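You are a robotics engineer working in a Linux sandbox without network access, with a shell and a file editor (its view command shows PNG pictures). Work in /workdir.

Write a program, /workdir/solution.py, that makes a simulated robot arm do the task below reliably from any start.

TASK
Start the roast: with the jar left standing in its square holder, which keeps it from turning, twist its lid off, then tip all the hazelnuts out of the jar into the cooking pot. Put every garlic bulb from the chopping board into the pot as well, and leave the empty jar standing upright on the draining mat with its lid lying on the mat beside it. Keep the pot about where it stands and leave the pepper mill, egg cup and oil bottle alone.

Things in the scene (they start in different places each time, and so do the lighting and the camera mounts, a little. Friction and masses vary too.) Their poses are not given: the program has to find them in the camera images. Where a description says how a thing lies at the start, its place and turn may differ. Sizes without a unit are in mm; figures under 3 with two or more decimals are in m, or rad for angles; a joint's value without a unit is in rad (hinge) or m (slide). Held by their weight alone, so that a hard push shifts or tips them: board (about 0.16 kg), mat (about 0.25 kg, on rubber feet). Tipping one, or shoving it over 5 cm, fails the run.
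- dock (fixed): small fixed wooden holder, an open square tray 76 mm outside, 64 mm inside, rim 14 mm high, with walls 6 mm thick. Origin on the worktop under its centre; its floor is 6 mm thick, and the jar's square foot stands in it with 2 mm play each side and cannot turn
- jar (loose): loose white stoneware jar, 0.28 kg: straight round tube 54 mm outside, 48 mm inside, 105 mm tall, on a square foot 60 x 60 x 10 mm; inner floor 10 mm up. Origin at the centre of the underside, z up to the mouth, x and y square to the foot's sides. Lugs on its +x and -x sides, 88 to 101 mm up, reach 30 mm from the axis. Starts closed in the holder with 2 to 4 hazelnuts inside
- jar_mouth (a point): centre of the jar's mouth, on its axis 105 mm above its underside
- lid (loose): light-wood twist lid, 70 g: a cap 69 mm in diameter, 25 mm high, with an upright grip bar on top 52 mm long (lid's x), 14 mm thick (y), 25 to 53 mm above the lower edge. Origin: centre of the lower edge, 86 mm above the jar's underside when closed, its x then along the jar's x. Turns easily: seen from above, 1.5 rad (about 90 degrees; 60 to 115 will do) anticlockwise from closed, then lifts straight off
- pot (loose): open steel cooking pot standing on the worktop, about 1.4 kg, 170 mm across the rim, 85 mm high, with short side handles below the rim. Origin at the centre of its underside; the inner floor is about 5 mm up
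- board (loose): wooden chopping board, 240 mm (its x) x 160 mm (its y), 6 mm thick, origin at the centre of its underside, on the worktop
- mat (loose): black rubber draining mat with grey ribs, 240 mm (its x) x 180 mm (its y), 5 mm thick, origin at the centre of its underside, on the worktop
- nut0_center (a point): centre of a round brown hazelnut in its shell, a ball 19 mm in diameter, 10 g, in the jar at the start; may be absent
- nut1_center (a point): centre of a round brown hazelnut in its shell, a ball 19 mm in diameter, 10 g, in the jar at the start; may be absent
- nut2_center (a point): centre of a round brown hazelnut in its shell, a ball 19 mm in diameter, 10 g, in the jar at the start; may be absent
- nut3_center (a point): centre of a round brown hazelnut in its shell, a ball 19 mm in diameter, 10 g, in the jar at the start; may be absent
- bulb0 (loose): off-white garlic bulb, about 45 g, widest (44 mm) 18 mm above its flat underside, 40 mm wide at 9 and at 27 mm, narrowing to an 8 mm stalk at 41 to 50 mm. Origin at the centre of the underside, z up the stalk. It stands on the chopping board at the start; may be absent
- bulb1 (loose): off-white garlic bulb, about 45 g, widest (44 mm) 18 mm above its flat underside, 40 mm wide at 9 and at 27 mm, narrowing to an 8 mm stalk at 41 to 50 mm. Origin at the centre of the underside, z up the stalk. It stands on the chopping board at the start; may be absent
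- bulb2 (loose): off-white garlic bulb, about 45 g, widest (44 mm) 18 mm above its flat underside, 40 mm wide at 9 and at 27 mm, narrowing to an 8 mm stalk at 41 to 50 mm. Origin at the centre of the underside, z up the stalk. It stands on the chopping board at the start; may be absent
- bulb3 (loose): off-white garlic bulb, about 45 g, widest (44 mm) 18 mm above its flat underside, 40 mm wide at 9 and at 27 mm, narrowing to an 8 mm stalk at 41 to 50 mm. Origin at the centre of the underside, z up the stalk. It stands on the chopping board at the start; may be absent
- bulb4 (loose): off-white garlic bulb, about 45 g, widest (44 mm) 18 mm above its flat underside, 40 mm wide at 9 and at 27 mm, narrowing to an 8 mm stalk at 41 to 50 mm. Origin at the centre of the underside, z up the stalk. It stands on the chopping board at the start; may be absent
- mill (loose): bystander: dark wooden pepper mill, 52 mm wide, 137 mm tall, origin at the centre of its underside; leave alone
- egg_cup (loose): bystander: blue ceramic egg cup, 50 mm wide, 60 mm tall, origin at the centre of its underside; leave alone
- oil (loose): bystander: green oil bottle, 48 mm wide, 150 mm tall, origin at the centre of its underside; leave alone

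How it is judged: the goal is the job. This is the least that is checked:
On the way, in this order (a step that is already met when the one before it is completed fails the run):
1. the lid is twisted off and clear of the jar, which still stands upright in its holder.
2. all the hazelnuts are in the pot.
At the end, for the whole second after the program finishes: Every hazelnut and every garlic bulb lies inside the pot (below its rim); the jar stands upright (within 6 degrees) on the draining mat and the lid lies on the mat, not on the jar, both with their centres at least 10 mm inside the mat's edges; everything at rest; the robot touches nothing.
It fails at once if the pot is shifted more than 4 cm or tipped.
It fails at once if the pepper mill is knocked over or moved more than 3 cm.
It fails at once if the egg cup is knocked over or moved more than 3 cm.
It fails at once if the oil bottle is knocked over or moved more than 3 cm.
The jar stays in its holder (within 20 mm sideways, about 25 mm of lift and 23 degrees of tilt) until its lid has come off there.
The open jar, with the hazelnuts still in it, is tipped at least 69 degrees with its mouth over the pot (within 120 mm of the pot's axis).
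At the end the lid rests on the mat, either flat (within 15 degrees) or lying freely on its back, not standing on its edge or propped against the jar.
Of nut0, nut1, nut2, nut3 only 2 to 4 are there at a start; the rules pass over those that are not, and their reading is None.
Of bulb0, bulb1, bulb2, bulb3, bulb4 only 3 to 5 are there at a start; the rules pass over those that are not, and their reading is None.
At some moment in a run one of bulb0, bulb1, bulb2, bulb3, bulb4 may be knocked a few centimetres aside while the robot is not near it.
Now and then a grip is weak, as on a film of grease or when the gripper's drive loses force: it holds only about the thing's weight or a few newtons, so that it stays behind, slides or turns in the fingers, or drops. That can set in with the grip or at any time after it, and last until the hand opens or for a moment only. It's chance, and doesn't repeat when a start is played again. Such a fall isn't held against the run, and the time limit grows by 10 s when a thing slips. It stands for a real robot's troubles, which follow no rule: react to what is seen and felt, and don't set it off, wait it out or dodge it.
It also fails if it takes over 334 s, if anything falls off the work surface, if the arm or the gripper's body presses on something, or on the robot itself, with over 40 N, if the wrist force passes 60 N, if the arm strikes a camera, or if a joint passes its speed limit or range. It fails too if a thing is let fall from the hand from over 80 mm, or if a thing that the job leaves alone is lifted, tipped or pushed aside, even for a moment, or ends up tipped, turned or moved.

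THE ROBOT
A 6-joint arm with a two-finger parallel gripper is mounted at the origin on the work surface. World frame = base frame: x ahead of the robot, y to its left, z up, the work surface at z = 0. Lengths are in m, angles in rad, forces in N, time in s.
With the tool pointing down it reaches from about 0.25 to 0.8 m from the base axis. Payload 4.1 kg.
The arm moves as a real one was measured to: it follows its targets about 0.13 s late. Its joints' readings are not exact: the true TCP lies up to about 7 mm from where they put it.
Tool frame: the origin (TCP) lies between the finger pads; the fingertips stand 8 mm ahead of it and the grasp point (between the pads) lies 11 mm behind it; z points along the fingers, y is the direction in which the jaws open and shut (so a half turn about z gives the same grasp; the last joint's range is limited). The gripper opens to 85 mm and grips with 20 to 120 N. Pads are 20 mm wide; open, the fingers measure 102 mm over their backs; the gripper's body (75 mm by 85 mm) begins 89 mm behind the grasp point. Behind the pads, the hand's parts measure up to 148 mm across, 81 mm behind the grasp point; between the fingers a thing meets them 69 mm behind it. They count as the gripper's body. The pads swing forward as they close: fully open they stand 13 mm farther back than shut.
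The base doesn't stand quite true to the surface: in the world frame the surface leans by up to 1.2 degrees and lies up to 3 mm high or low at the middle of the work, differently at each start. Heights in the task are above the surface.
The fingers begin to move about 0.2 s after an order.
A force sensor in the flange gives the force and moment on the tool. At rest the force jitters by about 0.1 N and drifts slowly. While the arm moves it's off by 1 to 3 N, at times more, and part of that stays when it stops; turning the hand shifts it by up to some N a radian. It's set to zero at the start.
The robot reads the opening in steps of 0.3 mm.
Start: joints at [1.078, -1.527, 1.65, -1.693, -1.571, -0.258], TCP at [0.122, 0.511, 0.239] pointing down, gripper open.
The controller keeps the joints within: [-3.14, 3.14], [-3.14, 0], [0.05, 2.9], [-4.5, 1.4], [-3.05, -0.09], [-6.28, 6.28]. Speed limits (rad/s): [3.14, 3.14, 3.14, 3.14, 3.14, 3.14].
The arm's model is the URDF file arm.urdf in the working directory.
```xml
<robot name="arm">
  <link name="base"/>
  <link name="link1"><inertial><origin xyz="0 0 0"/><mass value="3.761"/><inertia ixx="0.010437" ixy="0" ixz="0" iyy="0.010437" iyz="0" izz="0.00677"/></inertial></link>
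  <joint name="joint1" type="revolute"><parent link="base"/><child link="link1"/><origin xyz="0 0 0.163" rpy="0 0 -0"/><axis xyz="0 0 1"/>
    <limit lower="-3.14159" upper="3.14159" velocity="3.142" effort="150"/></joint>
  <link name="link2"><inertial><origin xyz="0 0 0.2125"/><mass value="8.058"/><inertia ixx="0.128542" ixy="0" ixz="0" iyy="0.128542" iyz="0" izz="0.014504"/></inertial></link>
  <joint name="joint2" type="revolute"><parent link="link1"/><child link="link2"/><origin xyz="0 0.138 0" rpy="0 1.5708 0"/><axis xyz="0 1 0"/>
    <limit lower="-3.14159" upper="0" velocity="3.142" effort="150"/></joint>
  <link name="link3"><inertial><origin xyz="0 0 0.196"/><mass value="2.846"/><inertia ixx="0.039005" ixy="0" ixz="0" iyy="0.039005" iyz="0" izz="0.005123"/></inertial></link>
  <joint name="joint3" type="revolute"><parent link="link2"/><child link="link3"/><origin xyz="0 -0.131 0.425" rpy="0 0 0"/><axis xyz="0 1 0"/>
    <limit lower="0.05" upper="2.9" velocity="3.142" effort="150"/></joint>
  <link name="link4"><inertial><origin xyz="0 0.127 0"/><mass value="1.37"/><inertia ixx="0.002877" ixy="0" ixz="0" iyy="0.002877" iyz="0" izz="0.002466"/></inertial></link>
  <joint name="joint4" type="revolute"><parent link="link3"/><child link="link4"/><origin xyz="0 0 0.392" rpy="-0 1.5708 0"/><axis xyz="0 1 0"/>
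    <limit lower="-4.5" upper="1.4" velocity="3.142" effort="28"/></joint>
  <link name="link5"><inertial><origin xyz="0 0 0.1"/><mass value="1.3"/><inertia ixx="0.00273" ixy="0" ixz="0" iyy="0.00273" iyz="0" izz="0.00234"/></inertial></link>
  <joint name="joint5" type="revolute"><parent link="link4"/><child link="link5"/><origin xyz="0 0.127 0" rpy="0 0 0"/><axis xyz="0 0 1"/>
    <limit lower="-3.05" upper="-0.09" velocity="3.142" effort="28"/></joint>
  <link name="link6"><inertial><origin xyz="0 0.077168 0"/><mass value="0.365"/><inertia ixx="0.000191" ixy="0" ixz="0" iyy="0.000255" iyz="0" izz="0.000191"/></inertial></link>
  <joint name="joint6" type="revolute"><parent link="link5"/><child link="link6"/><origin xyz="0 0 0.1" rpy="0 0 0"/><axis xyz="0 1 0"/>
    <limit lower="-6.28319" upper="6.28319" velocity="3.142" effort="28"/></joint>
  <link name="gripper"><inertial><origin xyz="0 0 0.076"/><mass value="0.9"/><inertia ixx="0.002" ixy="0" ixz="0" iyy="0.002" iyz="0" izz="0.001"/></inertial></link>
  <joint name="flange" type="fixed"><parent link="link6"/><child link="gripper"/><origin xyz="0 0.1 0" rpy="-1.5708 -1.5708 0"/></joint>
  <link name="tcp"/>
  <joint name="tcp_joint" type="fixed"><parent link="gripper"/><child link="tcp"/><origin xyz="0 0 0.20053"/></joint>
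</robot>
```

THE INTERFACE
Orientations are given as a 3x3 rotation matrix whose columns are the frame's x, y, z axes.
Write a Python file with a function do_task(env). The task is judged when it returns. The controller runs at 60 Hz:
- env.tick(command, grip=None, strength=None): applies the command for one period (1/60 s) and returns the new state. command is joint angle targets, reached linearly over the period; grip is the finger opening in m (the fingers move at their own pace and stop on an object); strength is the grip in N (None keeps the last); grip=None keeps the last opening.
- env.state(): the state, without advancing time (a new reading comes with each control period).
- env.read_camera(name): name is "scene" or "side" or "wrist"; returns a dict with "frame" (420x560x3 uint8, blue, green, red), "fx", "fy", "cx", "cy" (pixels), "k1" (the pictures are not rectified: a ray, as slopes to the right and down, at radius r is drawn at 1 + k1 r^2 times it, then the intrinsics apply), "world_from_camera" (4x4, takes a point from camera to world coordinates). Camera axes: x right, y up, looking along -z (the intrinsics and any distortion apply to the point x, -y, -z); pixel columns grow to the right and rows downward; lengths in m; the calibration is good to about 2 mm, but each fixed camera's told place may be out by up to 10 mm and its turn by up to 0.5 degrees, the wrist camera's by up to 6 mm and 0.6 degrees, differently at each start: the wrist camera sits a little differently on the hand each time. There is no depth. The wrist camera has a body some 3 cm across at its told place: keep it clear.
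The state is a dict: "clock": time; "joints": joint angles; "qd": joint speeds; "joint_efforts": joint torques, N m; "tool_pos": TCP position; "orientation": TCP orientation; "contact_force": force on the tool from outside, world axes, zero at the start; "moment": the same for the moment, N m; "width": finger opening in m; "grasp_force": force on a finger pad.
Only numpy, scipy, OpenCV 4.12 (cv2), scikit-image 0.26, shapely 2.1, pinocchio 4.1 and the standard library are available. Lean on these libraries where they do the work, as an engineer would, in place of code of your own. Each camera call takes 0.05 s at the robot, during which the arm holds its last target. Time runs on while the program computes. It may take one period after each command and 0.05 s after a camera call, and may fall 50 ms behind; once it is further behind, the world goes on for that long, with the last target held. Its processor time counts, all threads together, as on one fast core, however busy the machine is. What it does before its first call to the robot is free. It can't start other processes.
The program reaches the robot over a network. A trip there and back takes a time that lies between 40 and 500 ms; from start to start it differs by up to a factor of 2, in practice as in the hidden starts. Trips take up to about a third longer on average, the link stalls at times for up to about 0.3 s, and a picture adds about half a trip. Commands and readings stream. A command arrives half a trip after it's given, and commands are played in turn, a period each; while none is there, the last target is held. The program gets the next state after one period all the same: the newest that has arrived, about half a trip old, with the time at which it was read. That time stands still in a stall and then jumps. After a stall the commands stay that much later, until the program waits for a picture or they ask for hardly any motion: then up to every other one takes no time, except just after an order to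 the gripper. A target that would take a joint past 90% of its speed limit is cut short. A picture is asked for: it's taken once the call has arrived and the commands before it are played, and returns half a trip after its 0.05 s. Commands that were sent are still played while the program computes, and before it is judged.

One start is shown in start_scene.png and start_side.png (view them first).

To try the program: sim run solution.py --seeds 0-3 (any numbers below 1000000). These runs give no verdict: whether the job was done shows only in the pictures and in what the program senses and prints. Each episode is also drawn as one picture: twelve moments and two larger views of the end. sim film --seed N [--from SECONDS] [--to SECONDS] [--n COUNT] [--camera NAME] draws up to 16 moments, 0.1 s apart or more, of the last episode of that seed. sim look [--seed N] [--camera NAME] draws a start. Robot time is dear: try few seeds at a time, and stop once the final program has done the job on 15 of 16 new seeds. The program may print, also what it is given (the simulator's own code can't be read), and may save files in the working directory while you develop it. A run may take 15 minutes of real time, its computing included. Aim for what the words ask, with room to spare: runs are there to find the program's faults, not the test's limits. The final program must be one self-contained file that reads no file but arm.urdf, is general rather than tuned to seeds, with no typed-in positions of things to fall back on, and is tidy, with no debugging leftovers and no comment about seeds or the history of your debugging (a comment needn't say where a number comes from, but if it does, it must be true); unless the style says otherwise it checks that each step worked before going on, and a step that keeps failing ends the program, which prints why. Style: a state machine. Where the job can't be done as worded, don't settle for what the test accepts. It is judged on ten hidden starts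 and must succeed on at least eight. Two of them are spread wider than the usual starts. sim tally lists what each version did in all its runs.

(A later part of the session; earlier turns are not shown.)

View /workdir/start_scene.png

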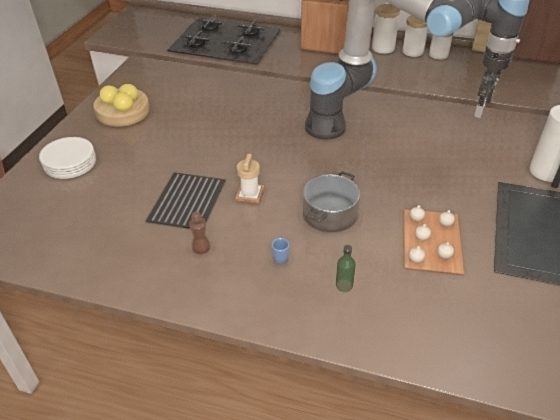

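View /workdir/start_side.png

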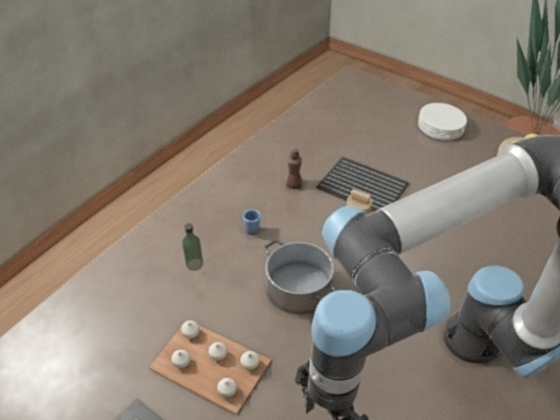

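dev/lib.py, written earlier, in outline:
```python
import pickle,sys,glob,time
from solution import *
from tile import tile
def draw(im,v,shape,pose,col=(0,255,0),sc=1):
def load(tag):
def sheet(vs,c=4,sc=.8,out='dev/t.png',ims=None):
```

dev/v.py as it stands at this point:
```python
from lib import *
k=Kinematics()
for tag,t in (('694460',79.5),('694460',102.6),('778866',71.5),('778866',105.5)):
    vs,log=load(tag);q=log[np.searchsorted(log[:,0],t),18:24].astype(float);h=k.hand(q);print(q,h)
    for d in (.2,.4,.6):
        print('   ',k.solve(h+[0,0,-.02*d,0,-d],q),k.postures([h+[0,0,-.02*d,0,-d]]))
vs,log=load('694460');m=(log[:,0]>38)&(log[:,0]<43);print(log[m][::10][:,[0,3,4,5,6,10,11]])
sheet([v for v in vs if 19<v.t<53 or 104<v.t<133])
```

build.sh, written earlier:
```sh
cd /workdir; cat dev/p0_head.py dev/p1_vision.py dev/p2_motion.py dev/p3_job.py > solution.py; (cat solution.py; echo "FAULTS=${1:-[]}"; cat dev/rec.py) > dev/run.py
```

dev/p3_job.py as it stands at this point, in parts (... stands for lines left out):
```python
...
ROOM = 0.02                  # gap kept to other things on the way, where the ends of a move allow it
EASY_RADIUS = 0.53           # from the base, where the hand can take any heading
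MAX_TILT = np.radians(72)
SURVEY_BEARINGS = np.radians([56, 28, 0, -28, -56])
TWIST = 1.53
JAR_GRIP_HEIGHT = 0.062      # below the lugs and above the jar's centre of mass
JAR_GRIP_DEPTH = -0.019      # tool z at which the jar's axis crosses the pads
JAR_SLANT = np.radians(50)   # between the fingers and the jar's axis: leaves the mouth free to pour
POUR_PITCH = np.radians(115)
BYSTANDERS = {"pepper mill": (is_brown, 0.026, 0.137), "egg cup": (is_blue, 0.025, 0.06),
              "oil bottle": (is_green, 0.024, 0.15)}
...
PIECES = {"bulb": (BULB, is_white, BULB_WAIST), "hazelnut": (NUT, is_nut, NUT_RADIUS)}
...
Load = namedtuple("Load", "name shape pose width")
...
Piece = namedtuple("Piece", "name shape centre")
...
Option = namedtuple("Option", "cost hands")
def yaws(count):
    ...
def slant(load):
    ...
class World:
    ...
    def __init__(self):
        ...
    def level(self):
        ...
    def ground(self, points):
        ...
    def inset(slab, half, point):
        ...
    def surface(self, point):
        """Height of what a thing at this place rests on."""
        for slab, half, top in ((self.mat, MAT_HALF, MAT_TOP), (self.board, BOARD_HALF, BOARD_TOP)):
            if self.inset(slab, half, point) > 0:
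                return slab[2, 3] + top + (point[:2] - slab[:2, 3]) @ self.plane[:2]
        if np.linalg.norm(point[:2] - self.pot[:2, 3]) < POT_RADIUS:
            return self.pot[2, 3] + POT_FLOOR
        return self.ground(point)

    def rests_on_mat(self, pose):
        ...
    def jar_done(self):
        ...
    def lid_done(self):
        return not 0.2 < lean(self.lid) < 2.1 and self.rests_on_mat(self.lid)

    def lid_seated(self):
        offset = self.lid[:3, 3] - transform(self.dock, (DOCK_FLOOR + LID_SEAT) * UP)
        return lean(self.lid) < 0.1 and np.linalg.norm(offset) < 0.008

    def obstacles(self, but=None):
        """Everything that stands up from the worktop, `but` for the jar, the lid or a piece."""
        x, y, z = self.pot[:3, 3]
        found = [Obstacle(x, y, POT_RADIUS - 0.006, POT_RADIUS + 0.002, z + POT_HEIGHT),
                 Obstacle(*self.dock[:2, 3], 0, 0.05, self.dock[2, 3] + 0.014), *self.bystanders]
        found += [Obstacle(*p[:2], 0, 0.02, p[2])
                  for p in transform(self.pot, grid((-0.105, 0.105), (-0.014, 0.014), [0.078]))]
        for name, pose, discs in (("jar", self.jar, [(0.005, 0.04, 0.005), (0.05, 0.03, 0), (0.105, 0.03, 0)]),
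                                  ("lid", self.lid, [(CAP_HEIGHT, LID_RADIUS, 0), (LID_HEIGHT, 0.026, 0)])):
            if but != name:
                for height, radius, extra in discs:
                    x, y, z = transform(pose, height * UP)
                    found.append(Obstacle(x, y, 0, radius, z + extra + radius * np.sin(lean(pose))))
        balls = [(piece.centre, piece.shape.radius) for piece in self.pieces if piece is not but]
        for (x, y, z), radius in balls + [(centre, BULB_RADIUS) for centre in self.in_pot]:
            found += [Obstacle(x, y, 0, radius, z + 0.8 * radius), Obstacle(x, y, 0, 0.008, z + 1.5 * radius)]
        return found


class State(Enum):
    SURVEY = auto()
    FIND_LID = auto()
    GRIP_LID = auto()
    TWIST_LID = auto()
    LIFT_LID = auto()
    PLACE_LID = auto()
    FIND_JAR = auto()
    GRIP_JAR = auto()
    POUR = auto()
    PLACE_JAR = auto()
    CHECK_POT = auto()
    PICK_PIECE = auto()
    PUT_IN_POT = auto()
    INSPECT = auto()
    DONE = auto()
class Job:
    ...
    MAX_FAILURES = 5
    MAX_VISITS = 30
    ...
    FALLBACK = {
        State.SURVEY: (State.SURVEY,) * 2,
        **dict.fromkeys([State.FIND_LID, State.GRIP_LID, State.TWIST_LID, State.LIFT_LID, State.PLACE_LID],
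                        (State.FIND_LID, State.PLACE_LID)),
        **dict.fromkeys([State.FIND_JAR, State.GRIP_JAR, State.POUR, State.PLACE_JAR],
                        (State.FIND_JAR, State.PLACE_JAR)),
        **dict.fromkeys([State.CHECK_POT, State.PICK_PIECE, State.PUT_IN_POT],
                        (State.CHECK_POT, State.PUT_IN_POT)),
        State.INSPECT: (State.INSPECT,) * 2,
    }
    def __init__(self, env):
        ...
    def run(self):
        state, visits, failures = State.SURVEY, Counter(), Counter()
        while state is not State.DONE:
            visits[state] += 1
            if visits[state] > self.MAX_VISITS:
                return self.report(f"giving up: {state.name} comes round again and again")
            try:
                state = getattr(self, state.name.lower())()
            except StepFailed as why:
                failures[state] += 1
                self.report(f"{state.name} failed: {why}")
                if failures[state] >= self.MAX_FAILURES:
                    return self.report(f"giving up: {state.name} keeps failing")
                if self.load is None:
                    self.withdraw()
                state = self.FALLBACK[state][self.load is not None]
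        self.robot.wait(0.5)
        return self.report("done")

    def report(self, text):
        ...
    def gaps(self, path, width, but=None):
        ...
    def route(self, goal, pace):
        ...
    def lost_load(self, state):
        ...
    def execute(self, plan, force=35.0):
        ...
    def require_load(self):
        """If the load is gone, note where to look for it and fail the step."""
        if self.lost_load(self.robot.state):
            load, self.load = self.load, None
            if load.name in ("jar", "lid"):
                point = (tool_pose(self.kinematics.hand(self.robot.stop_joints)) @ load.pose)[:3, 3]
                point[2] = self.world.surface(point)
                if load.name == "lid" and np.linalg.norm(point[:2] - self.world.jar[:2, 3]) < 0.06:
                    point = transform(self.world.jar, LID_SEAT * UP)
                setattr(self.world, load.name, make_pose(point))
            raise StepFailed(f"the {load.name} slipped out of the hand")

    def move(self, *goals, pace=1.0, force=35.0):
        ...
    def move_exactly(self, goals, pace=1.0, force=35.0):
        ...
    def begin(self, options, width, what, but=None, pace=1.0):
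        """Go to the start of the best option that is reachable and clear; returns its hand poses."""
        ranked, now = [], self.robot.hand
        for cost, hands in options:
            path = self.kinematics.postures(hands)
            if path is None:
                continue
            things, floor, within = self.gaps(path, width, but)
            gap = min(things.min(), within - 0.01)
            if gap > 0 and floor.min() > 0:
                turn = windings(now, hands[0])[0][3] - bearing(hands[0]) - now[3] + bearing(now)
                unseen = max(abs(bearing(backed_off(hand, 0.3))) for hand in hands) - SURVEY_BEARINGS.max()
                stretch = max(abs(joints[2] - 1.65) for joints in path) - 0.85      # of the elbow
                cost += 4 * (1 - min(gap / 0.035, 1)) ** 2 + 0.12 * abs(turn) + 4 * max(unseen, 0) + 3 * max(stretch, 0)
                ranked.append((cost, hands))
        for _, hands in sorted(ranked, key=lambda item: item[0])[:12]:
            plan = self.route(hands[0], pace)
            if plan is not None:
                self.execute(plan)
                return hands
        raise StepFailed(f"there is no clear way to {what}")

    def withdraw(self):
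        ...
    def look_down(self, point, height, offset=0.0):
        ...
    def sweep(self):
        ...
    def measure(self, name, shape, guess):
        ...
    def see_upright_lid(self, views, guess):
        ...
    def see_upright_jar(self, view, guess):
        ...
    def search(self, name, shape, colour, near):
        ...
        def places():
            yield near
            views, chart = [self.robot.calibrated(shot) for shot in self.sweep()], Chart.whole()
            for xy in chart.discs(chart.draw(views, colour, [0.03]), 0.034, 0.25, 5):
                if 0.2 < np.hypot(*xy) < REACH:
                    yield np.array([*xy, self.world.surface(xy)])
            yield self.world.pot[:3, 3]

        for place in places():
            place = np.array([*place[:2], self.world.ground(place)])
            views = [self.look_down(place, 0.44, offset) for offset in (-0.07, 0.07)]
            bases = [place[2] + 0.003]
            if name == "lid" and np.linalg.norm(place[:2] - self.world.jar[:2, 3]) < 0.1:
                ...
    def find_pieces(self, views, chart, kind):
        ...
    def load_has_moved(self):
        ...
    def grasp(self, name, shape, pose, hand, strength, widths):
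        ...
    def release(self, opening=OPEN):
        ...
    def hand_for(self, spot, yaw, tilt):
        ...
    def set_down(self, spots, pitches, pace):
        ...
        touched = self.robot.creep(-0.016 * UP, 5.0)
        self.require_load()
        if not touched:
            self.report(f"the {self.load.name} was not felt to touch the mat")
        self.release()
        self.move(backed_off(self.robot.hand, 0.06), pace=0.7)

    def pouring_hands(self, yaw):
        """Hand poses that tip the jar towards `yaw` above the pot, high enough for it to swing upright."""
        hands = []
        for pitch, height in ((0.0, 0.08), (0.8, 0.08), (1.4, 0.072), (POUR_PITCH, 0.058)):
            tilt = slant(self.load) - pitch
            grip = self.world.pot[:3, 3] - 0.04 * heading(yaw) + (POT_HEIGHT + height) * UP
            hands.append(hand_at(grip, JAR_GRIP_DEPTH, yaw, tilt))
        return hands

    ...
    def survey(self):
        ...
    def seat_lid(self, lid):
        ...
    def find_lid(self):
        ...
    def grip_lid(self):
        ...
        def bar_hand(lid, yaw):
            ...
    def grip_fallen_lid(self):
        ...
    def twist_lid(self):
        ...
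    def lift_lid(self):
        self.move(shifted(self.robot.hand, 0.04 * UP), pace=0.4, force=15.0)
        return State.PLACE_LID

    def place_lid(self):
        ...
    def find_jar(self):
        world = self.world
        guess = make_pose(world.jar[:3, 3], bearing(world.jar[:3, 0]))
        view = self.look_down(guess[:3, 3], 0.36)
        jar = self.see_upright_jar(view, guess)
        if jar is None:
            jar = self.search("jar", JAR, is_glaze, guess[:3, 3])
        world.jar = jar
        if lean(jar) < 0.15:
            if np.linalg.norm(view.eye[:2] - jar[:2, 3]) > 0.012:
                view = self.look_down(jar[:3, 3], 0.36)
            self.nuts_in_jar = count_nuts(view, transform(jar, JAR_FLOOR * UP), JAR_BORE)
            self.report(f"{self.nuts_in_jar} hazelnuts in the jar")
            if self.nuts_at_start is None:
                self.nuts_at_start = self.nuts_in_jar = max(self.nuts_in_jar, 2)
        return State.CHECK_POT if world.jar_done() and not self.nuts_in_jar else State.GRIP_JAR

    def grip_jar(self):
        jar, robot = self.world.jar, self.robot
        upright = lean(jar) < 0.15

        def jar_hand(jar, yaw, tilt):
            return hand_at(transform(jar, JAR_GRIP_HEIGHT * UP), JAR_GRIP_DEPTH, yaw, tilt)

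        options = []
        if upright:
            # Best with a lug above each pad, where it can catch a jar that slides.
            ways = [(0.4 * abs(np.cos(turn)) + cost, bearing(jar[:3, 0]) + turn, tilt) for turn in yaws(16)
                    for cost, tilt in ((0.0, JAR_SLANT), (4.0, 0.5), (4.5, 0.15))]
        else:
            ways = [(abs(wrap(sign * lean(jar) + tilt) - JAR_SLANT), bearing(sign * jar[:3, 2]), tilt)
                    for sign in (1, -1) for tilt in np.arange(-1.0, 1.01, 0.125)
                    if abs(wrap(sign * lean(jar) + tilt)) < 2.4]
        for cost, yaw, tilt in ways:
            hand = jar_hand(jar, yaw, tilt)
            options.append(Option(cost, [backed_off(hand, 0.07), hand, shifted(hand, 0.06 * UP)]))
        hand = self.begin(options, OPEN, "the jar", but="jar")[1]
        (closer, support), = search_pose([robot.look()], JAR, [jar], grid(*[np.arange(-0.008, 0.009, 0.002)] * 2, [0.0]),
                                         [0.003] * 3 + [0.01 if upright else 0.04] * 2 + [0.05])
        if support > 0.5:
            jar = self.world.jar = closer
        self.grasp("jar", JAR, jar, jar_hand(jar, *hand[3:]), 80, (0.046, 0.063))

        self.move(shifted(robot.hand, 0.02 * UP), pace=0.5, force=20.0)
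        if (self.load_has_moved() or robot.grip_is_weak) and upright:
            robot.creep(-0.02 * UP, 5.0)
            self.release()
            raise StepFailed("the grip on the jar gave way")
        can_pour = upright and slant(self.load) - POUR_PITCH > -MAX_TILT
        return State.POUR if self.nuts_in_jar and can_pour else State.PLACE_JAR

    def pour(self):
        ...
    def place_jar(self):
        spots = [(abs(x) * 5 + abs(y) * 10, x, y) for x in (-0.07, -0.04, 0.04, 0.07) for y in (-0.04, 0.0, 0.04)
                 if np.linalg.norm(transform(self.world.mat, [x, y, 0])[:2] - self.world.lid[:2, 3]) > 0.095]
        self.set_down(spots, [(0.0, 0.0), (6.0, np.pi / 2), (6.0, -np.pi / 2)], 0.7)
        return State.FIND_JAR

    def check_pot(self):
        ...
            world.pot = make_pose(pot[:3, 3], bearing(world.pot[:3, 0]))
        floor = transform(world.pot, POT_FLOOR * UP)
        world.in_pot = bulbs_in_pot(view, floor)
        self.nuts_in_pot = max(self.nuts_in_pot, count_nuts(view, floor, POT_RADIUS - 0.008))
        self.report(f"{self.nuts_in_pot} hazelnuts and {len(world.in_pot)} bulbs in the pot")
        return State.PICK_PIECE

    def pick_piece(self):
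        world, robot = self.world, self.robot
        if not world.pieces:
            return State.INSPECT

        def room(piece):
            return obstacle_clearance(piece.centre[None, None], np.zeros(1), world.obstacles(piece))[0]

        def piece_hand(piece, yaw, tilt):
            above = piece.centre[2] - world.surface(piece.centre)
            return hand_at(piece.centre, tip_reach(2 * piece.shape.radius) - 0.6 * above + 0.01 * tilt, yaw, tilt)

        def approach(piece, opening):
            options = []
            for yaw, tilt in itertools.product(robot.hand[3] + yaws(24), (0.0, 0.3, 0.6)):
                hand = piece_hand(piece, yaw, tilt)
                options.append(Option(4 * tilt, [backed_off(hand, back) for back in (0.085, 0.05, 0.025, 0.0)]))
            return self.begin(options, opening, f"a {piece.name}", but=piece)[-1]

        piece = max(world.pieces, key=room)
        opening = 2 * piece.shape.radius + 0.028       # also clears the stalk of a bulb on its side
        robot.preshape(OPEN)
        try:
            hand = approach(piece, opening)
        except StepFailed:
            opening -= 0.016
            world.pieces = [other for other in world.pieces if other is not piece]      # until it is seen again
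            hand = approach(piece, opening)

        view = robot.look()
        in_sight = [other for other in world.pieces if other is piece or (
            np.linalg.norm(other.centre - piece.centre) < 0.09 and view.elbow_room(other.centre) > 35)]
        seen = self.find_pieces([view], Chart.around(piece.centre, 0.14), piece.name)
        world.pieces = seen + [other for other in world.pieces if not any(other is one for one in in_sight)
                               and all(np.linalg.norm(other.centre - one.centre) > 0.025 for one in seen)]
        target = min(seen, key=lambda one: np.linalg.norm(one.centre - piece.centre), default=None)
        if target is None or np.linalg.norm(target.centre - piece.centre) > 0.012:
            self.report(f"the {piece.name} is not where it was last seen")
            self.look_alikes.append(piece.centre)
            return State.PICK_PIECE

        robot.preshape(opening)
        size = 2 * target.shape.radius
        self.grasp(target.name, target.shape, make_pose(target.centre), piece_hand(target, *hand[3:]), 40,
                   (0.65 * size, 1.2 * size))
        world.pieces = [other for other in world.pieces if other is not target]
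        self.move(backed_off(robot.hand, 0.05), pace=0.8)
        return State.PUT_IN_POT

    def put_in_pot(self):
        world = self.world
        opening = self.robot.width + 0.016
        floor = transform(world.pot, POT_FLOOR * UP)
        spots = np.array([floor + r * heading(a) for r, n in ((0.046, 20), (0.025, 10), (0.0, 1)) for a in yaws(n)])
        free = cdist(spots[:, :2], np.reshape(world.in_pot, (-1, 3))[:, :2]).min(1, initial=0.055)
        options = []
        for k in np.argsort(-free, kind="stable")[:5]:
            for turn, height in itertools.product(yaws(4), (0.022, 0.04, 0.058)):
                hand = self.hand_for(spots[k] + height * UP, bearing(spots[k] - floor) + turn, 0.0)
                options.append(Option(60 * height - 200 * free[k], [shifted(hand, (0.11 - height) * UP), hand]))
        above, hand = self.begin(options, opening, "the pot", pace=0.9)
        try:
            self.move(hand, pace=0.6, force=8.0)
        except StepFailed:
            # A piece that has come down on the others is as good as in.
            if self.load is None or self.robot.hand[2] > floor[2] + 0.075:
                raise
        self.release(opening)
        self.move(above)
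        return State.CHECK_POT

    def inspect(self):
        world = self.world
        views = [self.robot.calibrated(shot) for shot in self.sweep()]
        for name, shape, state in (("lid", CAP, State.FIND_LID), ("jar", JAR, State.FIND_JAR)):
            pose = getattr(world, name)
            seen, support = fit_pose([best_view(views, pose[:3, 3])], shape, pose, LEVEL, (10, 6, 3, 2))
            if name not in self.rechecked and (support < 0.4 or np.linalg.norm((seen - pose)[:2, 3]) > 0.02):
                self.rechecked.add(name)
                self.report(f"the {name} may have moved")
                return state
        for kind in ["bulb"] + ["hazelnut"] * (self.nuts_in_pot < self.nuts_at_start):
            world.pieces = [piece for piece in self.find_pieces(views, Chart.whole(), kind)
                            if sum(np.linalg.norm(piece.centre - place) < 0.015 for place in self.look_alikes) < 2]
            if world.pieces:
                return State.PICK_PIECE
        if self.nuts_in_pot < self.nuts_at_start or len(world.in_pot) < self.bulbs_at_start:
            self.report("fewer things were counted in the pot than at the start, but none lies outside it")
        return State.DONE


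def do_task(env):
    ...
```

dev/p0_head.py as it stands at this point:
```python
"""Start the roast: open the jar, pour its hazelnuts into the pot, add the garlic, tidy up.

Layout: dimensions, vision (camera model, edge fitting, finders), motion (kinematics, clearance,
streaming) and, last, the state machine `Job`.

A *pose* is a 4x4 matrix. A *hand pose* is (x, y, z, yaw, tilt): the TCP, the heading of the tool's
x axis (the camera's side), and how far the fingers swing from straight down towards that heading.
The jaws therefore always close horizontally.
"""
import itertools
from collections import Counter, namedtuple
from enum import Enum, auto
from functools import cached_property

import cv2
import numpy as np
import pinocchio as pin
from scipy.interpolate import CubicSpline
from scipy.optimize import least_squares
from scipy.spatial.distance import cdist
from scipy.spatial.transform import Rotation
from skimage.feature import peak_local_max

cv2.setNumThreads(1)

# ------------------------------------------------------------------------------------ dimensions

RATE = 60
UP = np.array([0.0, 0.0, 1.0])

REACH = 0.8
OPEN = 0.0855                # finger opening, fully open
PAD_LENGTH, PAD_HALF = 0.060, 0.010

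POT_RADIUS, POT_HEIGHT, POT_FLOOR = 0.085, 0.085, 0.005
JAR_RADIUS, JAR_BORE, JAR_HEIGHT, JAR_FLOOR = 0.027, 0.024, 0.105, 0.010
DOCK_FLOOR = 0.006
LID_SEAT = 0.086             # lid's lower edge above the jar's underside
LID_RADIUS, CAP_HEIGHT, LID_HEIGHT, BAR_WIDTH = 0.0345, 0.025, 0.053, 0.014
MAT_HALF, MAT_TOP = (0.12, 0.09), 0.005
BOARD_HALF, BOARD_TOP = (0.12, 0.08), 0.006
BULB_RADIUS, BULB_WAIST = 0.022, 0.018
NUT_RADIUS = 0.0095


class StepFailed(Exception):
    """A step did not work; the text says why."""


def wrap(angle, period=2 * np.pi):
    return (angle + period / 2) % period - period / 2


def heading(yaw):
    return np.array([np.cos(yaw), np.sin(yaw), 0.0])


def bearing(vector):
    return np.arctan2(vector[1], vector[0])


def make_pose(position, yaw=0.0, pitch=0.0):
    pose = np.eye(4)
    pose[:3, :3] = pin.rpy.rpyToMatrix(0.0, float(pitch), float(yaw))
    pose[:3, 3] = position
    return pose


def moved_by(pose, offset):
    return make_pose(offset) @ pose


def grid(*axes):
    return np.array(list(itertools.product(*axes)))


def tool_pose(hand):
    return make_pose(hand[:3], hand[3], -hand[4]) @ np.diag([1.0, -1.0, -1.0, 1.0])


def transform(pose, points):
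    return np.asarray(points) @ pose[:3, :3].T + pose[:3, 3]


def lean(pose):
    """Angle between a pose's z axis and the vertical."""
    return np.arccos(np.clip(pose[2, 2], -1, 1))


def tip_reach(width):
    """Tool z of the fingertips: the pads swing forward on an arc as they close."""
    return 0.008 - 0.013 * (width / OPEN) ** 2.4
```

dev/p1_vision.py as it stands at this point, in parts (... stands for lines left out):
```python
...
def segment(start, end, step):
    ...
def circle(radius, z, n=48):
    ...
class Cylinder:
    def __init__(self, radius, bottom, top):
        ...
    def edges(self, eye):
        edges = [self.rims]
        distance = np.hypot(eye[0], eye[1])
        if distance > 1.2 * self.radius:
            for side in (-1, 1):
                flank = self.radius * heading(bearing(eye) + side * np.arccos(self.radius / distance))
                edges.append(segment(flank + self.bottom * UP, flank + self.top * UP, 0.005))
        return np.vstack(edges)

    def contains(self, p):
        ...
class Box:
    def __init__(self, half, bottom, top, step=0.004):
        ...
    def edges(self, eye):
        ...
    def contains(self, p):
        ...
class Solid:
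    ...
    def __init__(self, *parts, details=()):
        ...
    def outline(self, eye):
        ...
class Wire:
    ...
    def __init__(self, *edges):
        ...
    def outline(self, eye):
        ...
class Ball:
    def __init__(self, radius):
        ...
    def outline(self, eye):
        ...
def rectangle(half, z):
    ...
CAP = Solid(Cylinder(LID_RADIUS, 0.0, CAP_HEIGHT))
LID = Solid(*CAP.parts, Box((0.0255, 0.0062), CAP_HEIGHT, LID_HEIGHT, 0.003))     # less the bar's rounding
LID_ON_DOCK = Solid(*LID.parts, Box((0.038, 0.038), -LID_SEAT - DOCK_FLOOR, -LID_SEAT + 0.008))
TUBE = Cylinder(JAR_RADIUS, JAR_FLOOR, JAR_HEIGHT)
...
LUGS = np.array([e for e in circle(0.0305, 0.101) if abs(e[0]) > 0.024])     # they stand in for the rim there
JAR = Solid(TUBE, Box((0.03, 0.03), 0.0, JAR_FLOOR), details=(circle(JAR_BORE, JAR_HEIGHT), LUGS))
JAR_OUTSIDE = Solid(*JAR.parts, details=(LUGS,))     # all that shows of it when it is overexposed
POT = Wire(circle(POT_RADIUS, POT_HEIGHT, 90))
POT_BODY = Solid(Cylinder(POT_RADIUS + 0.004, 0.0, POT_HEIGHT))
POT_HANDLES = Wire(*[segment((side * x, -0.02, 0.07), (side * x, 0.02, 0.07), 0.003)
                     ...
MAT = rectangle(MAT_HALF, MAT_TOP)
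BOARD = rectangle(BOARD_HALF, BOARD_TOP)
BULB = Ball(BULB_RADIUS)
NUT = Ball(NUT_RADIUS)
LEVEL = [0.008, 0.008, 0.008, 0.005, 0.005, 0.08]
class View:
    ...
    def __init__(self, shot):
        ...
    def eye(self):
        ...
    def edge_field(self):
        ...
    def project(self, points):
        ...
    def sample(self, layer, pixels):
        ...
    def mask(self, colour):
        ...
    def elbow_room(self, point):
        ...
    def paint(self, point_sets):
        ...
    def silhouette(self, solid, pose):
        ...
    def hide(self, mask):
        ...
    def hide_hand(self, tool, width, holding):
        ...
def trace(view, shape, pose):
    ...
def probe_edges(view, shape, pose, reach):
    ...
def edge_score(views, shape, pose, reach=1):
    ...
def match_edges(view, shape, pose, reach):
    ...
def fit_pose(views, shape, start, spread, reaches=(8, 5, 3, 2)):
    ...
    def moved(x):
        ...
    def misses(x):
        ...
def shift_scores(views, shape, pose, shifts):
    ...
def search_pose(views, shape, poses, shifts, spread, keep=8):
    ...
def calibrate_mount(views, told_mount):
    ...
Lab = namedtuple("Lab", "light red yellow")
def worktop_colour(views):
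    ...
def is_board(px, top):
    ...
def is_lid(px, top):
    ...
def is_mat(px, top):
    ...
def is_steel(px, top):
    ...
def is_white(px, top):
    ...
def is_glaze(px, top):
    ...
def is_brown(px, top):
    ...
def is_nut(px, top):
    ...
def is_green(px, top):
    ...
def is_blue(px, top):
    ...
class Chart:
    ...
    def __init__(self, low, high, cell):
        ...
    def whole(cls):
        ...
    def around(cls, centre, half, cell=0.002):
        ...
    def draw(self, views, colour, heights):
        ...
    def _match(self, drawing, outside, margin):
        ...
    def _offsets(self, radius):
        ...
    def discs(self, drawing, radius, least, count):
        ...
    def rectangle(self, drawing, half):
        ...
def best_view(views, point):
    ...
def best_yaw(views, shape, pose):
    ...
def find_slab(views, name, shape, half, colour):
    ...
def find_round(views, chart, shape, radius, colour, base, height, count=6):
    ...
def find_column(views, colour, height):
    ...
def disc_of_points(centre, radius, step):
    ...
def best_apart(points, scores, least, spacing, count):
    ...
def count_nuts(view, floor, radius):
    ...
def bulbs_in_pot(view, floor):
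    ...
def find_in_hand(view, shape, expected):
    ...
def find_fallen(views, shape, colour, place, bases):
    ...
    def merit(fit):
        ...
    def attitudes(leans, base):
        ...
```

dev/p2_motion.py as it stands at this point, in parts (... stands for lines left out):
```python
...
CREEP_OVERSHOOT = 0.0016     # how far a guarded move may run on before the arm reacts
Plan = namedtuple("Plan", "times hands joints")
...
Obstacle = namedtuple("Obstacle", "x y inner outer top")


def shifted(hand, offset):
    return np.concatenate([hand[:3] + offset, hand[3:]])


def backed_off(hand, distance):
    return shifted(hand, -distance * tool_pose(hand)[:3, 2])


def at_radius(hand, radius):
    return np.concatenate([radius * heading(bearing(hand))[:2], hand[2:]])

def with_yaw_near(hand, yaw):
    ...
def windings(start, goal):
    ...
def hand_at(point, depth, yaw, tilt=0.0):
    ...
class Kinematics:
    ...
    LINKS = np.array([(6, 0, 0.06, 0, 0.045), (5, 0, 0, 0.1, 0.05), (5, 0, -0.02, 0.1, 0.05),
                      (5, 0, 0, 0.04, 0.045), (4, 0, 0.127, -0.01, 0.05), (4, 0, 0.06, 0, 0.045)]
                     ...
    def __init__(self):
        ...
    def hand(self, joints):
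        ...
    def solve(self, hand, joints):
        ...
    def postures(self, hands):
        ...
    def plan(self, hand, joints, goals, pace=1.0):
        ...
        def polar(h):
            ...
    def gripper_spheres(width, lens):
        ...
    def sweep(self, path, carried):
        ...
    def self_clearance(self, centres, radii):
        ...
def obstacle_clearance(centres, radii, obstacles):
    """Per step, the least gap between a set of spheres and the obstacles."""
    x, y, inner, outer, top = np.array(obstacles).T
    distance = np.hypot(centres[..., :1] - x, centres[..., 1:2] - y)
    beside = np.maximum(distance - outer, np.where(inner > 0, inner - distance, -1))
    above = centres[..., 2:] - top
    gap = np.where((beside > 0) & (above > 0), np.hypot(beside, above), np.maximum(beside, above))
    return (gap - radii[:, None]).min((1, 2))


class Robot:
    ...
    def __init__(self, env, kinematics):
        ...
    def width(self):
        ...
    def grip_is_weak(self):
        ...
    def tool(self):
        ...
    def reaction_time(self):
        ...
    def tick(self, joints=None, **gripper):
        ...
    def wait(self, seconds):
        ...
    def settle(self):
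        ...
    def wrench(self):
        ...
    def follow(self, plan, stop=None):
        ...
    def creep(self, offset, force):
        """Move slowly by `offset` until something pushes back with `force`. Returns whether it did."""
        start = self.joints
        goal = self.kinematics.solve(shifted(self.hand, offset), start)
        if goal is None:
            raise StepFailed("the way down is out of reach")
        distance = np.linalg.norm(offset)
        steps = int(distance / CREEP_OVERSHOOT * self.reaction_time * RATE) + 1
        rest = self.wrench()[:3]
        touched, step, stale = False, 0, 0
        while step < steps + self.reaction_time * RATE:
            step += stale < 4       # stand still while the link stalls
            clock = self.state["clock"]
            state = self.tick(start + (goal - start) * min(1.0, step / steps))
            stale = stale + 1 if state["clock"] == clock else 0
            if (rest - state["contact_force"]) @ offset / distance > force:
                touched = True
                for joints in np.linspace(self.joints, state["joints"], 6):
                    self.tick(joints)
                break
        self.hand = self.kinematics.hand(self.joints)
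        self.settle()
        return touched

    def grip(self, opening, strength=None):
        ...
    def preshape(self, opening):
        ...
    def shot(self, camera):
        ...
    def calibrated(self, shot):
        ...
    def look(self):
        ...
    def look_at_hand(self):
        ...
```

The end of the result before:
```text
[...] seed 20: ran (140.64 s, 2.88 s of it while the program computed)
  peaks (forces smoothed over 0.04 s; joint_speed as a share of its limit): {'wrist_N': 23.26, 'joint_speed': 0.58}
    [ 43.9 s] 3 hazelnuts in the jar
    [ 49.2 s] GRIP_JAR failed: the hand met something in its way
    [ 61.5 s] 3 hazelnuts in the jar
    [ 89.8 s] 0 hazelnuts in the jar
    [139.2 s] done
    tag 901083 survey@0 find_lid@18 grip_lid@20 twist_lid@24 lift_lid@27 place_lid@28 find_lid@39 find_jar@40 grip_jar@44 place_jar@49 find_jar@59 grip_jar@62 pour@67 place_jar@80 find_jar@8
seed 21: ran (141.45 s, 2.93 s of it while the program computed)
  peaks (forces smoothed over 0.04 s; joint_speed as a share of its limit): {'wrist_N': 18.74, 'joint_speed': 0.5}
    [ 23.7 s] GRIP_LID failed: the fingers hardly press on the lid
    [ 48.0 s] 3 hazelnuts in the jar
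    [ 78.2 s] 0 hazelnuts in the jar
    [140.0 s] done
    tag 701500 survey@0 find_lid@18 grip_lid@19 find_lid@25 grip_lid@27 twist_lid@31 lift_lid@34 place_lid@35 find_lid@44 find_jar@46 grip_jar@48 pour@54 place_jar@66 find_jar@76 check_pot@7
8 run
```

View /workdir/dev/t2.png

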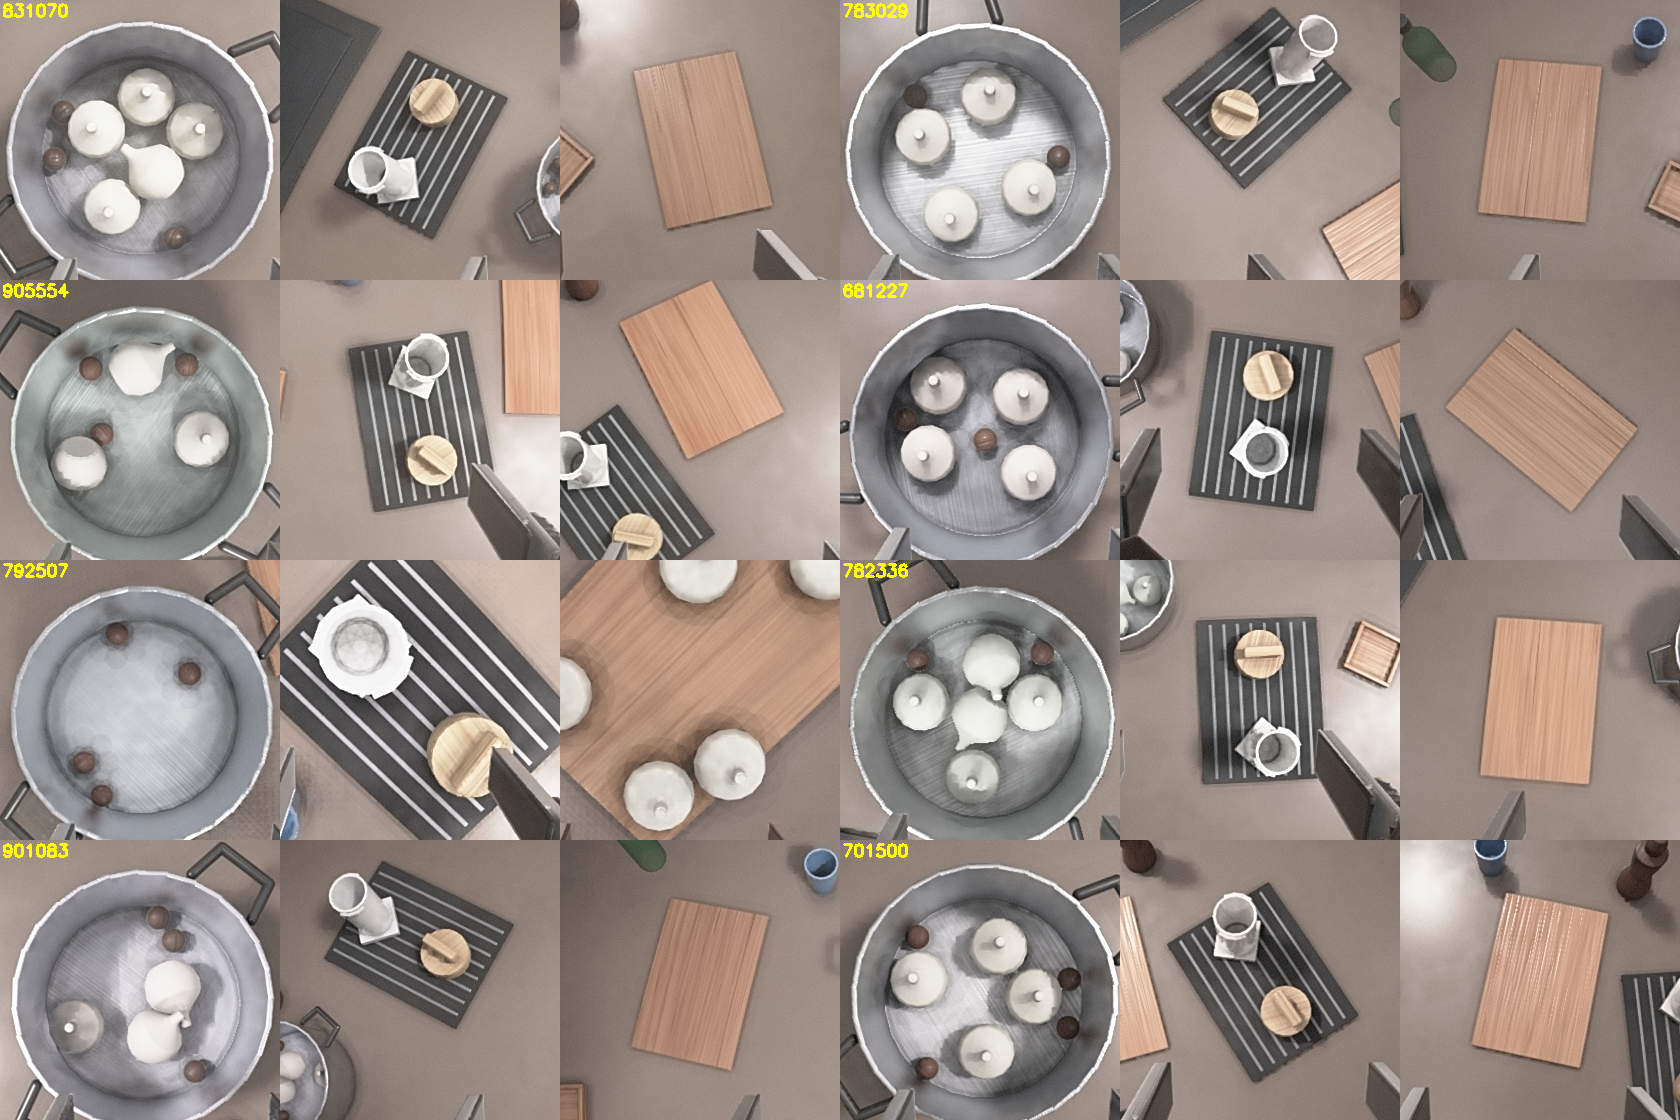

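```bash
cd /workdir; cat > dev/v.py <<'E'
from lib import *
for tag,a,b,st in (('905554',22,23.6,6),('905554',57.6,59,8),('701500',22.6,24,8),('901083',46.5,50,9),('792507',76.3,78,4)):
    o,log=pickle.load(open(f'dev/data/r_{tag}.pkl','rb'));m=(log[:,0]>a)&(log[:,0]<b);print(tag);print(np.round(log[m][::st][:,[0,3,4,5,6,10,11]]*[1,1e3,1,1,1,1e3,1],1))
vs,log=load('901083');V=[v for v in vs if 43<v.t<53];vs,log=load('792507');sheet(V+vs[-1:])
E
python dev/v.py
```

View /workdir/dev/t.png

```text
905554
[[ 22.  134.9  -4.6   2.   -0.5  39.9   0. ]
 [ 22.1 132.9  -4.3   2.4   0.8  39.9   0. ]
 [ 22.2 132.5  -3.8   2.3   1.4  39.9   0. ]
 [ 22.3 132.5  -3.8   2.6   1.   39.9   0. ]
 [ 22.4 132.5  -4.1   2.6   0.7  39.9   0. ]
 [ 22.5 132.4  -4.3   2.3   0.4  39.9   0. ]
 [ 22.6 132.4  -3.9   2.5   0.2  27.7   0. ]
 [ 22.7 132.5  -6.1   3.7  12.1  13.   17.1]
 [ 22.8 132.7  -4.4   2.8   3.1  11.6  41.6]
 [ 22.9 132.7  -4.2   2.9   2.8  11.6  41.7]
 [ 23.  132.6  -4.    2.6   1.2  13.6   8.2]
 [ 23.1 132.5  -4.3   2.7   1.4  13.6   8.2]
 [ 23.2 132.5  -4.    2.7   1.2  13.6   8.9]
 [ 23.3 132.5  -4.    2.7   1.3  13.6   9.4]
 [ 23.4 132.5  -4.2   2.9   1.4  13.6   9.4]
 [ 23.5 132.5  -4.3   2.7   1.6  13.6   9.4]]
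905554
[[57.6 56.6  0.   2.1 -0.9 85.5  0. ]
 [57.8 56.6 -0.   2.  -1.2 85.5  0. ]
 [57.9 56.6  0.3  1.6 -0.9 85.5  0. ]
 [58.  56.6  0.   2.2 -1.1 78.1  0. ]
 [58.2 56.6 -0.   2.1 -1.4 55.8  0. ]
 [58.3 57.1 -0.3  1.9  4.8 49.8 84. ]
 [58.4 57.   2.5  1.7 -1.6 50.4 70.2]
 [58.6 56.7  0.5  1.8 -1.  51.8 20.3]
 [58.7 56.7  0.9  1.7 -0.8 51.8 20. ]
 [58.8 56.7  0.8  1.5 -1.1 51.8 20. ]
 [59.  56.7  0.8  1.8 -0.7 51.8 20. ]]
701500
[[ 22.6 131.3   0.2  -1.2   0.7  39.9   0. ]
 [ 22.8 131.2   0.2  -1.7   0.7  39.9   0. ]
 [ 22.9 131.2   0.4  -1.3   0.8  39.9   0. ]
 [ 23.  131.2   0.   -1.6   0.6  31.7   0. ]
 [ 23.1 131.3  -1.   -2.2   8.8  11.9  34.3]
 [ 23.3 131.5   0.3  -1.3   3.7  11.6  41.7]
 [ 23.4 131.4   0.4  -1.5   0.8  13.6   9. ]
 [ 23.5 131.3   0.   -1.4   1.4  13.9   4.2]
 [ 23.7 131.2   0.   -1.7   1.   13.9   4.2]
 [ 23.8 131.2   0.7  -1.2   0.9  13.9   4.2]
 [ 24.  131.2   0.1  -1.3   1.   13.9   4.2]]
901083
[[ 46.5  92.6  -1.   -4.    3.3  85.5   0. ]
 [ 46.7  87.   -0.9  -3.8   3.1  85.5   0. ]
 [ 46.8  77.6  -0.6  -5.2   2.7  85.5   0. ]
 [ 47.   64.2  -2.   -3.6   4.1  85.5   0. ]
 [ 47.1  55.1  -1.4  -4.6   3.1  85.5   0. ]
 [ 47.3  50.5  -0.7  -4.5   3.2  85.5   0. ]
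 [ 47.4  49.6  -1.3  -4.2   2.9  85.5   0. ]
 [ 47.5  49.6  -1.1  -4.3   3.4  85.5   0. ]
 [ 47.7  49.6  -0.7  -4.4   3.7  85.5   0. ]
 [ 47.9  49.6  -1.2  -3.7   3.5  78.1   0. ]
 [ 48.   49.6  -0.8  -4.1   3.2  56.9   0. ]
 [ 48.2  50.3  -8.2 -18.8  18.7  50.1  78.6]
 [ 48.3  50.2  -7.9 -18.5  18.8  50.1  78.6]
 [ 48.5  50.3  -7.9 -18.6  18.7  50.1  78.6]
 [ 48.6  50.3  -7.7 -18.7  18.5  50.1  78.7]
 [ 48.8  51.8  -1.5  -5.6  -1.4  49.8  82.4]
 [ 48.9  59.8  -1.8  -2.6  -0.6  49.8  82.6]
 [ 49.   66.3  -1.3  -4.5  -0.4  49.8  82.6]
 [ 49.4  68.3  -1.   -4.1  -1.   49.8  82.6]
 [ 49.5  68.3  -0.6  -4.   -1.3  49.8  82.6]
 [ 49.7  68.5  -0.8  -4.3  -1.5  49.8  82.6]
 [ 49.8  73.7  -1.3  -3.1  -0.6  49.8  82.6]
 [ 49.9  92.   -1.2  -4.   -4.   49.8  82.7]]
792507
[[ 76.3 103.8   0.4  -0.    0.   85.5   0. ]
 [ 76.4 103.8   0.4   0.3  -0.1  85.5   0. ]
 [ 76.5 103.8   0.7  -0.1  -0.2  85.5   0. ]
 [ 76.6 103.8   0.4  -0.1  -0.2  85.5   0. ]
 [ 76.7 103.7   0.7  -0.2  -0.1  85.5   0. ]
 [ 76.7 103.3   0.7  -0.4   0.   84.9   0. ]
 [ 76.8 101.8   0.2  -0.2   1.1  74.4   0. ]
 [ 76.8  99.7   0.    0.3   0.7  72.2   0. ]
 [ 76.9  95.1  -0.1   0.4   1.1  71.9   0. ]
 [ 77.   89.1  -0.7   1.5   1.6  71.9   0. ]
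 [ 77.1  82.6   0.3  -0.1   1.2  71.9   0. ]
 [ 77.1  72.9   0.4   0.7   1.3  71.9   0. ]
 [ 77.2  63.6   0.4   0.5   1.4  71.9   0. ]
 [ 77.2  56.6  -0.2  -0.4   0.3  71.9   0. ]]
```

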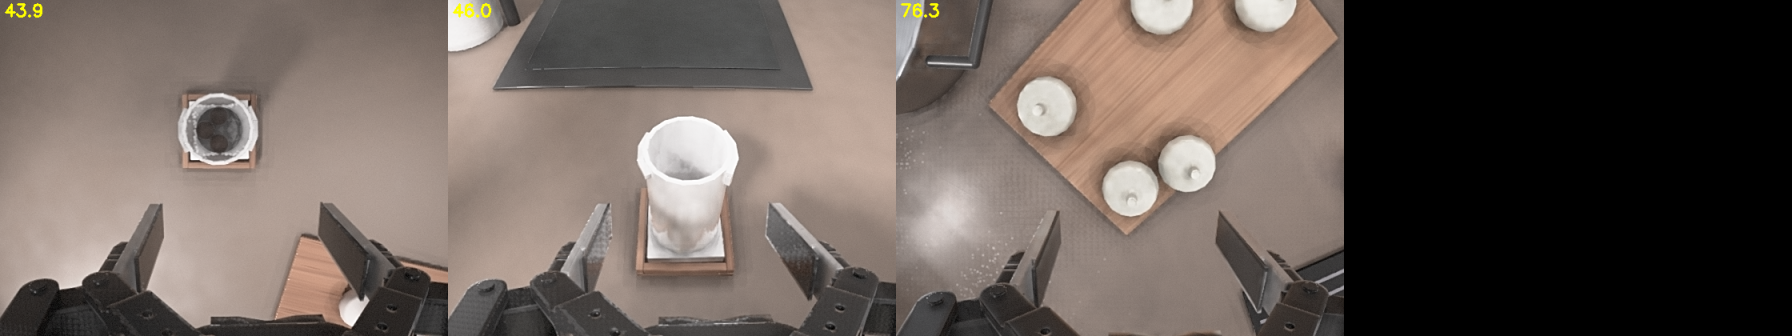

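```bash
cd /workdir; python - <<'E'
s=open('dev/p3_job.py').read()
a=s.index("    def pick_piece(self):");b=s.index("    def put_in_pot")
s=s[:a]+'''    def pick_piece(self):
        world, robot = self.world, self.robot
        if not world.pieces:
            return State.INSPECT
        piece = max(world.pieces, key=lambda one: obstacle_clearance(
            one.centre[None, None], np.zeros(1), world.obstacles(but=one))[0])
        robot.preshape(OPEN)
        self.hover_over(piece)

        # What is in sight now replaces what was remembered there: a bulb may have been knocked.
        view = robot.look()
        seen = self.find_pieces([view], Chart.around(piece.centre, 0.14), piece.name)
        world.pieces = seen + [old for old in world.pieces if old is not piece and view.elbow_room(old.centre) < 45
                               and all(distance(old.centre, new.centre) > 0.025 for new in seen)]
        target = next((new for new in seen if distance(new.centre, piece.centre) < 0.012), None)
        if target is None:
            self.report(f"the {piece.name} is not where it was last seen")
            self.look_alikes.append(piece.centre)
            return State.PICK_PIECE

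        hand, opening = self.hover_over(target)
        robot.preshape(opening)
        size = 2 * target.shape.radius
        self.grasp(target.name, target.shape, make_pose(target.centre), hand, 40, (0.65 * size, 1.2 * size))
        world.forget(target)
        self.move(backed_off(robot.hand, 0.05), pace=0.8)
        return State.PUT_IN_POT

'''+s[b:]
s=s.replace("    def pouring_hands(",'''    def hover_over(self, piece):
        """Stand off a piece where the fingers have most room. Returns the grasp and its opening."""
        size, height = 2 * piece.shape.radius, PIECES[piece.name][2]
        options = []
        for yaw, tilt in itertools.product(self.robot.hand[3] + yaws(24), (0.0, 0.3, 0.6)):
            hand = hand_at(piece.centre, tip_reach(size) - 0.6 * height + 0.01 * tilt, yaw, tilt)
            options.append(Option(4 * tilt, [backed_off(hand, back) for back in (0.085, 0.05, 0.025, 0.0)]))
        for opening in (size + 0.028, size + 0.012):     # the wider also clears the stalk of a bulb on its side
            with contextlib.suppress(NoWay):
                return self.begin(options, opening, f"a {piece.name}", but=piece)[-1], opening
        self.world.forget(piece)                         # the others first; the inspection finds it again
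        raise NoWay(f"there is no room for the fingers round a {piece.name}")

    def pouring_hands(''')
s=s.replace('raise StepFailed(f"there is no clear way to {what}")','raise NoWay(f"there is no clear way to {what}")')
s=s.replace("    def obstacles(self","""    def forget(self, piece):
        self.pieces = [other for other in self.pieces if other is not piece]

    def obstacles(self""")
s=s.replace("self.move(shifted(robot.hand, 0.02 * UP), pace=0.5, force=20.0)","self.move(shifted(robot.hand, 0.02 * UP), pace=0.5, force=50.0)      # the grip's preload eases off")
s=s.replace("pace=0.4, force=15.0)","pace=0.4, force=25.0)")
s=s.replace("""                state = getattr(self, state.name.lower())()
""","""                following = getattr(self, state.name.lower())()
                failures[state], state = 0, following
""")
import re
s=s.replace("np.linalg.norm(point[:2] - self.pot[:2, 3])","distance(point, self.pot[:, 3])").replace("np.linalg.norm(point[:2] - self.world.jar[:2, 3])","distance(point, self.world.jar[:, 3])").replace("np.linalg.norm(place[:2] - self.world.jar[:2, 3])","distance(place, self.world.jar[:, 3])").replace("np.linalg.norm(view.eye[:2] - jar[:2, 3])","distance(view.eye, jar[:, 3])").replace("np.linalg.norm(transform(self.world.mat, [x, y, 0])[:2] - self.world.lid[:2, 3])","distance(transform(self.world.mat, [x, y, 0]), self.world.lid[:, 3])").replace("np.linalg.norm((seen - pose)[:2, 3])","distance(seen[:, 3], pose[:, 3])").replace("np.linalg.norm(piece.centre - place)","distance(piece.centre, place)")
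open('dev/p3_job.py','w').write(s)
s=open('dev/p0_head.py').read()
s=s.replace("import itertools\n","import contextlib\nimport itertools\n").replace("def wrap(",'''class NoWay(StepFailed):
    """No move for a step is both within reach and clear."""


def wrap(''').replace("def make_pose(",'''def distance(a, b):
    """How far apart two points are, seen from above."""
    return np.hypot(a[0] - b[0], a[1] - b[1])


def make_pose(''')
open('dev/p0_head.py','w').write(s)
for f in ('dev/p1_vision.py','dev/p2_motion.py'):
    s=open(f).read()
    s=s.replace("""        distance = np.hypot(eye[0], eye[1])
        if distance > 1.2""","""        away = np.hypot(eye[0], eye[1])
        if away > 1.2""").replace("self.radius / distance","self.radius / away")
    s=s.replace("def backed_off(hand, distance):\n    return shifted(hand, -distance *","def backed_off(hand, length):\n    return shifted(hand, -length *")
    s=s.replace("    distance = np.hypot(centres","    radial = np.hypot(centres").replace("distance - outer, np.where(inner > 0, inner - distance, -1)","radial - outer, np.where(inner > 0, inner - radial, -1)")
    s=s.replace("distance = np.linalg.norm(offset)","length = np.linalg.norm(offset)").replace("int(distance / CREEP","int(length / CREEP").replace("offset / distance >","offset / length >")
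    open(f,'w').write(s)
E
sh dev/build.sh; cat > dev/v.py <<'E'
from lib import *
vs,log=load('792507');w=pickle.load(open('dev/data/w_792507.pkl','rb'));print(np.array(w['pieces']))
v=vs[-1];c=v.tool[:3,3]
print([(p[:3,3],round(s,2)) for p,s in find_round([v],Chart.around(c,.14),BULB,.022,is_white,w['board'][2,3]+.024,0,12)])
C=Chart.around(c,.14);d=C.draw([v],is_white,[.024]);sc=C._match(d,np.hypot(*C._offsets(.035))-.022,.013);print([sc[tuple(np.round((xy-C.low)/.002).astype(int))] for xy in C.discs(d,.022,.1,8)])
E
python dev/v.py; OMP_NUM_THREADS=1 python dev/mock.py 0 30
```

```text
[[0.4843 0.2502 0.0254]
 [0.5057 0.1642 0.0255]
 [0.5528 0.1593 0.0264]
 [0.5931 0.2704 0.0276]
 [0.6628 0.2411 0.023 ]]
[(array([0.4846, 0.2502, 0.0269]), 0.89), (array([0.5058, 0.1647, 0.0269]), 0.89), (array([0.5528, 0.1596, 0.0269]), 0.89), (array([0.5935, 0.2709, 0.0271]), 0.81), (array([0.3893, 0.1873, 0.0271]), 0.07), (array([0.3878, 0.2562, 0.0271]), 0.03)]
[np.float32(0.9773158), np.float32(0.9030066), np.float32(0.88537467), np.float32(0.57665277), np.float32(0.53540426), np.float32(0.52426213), np.float32(0.1671119), np.float32(0.10875309)]
```

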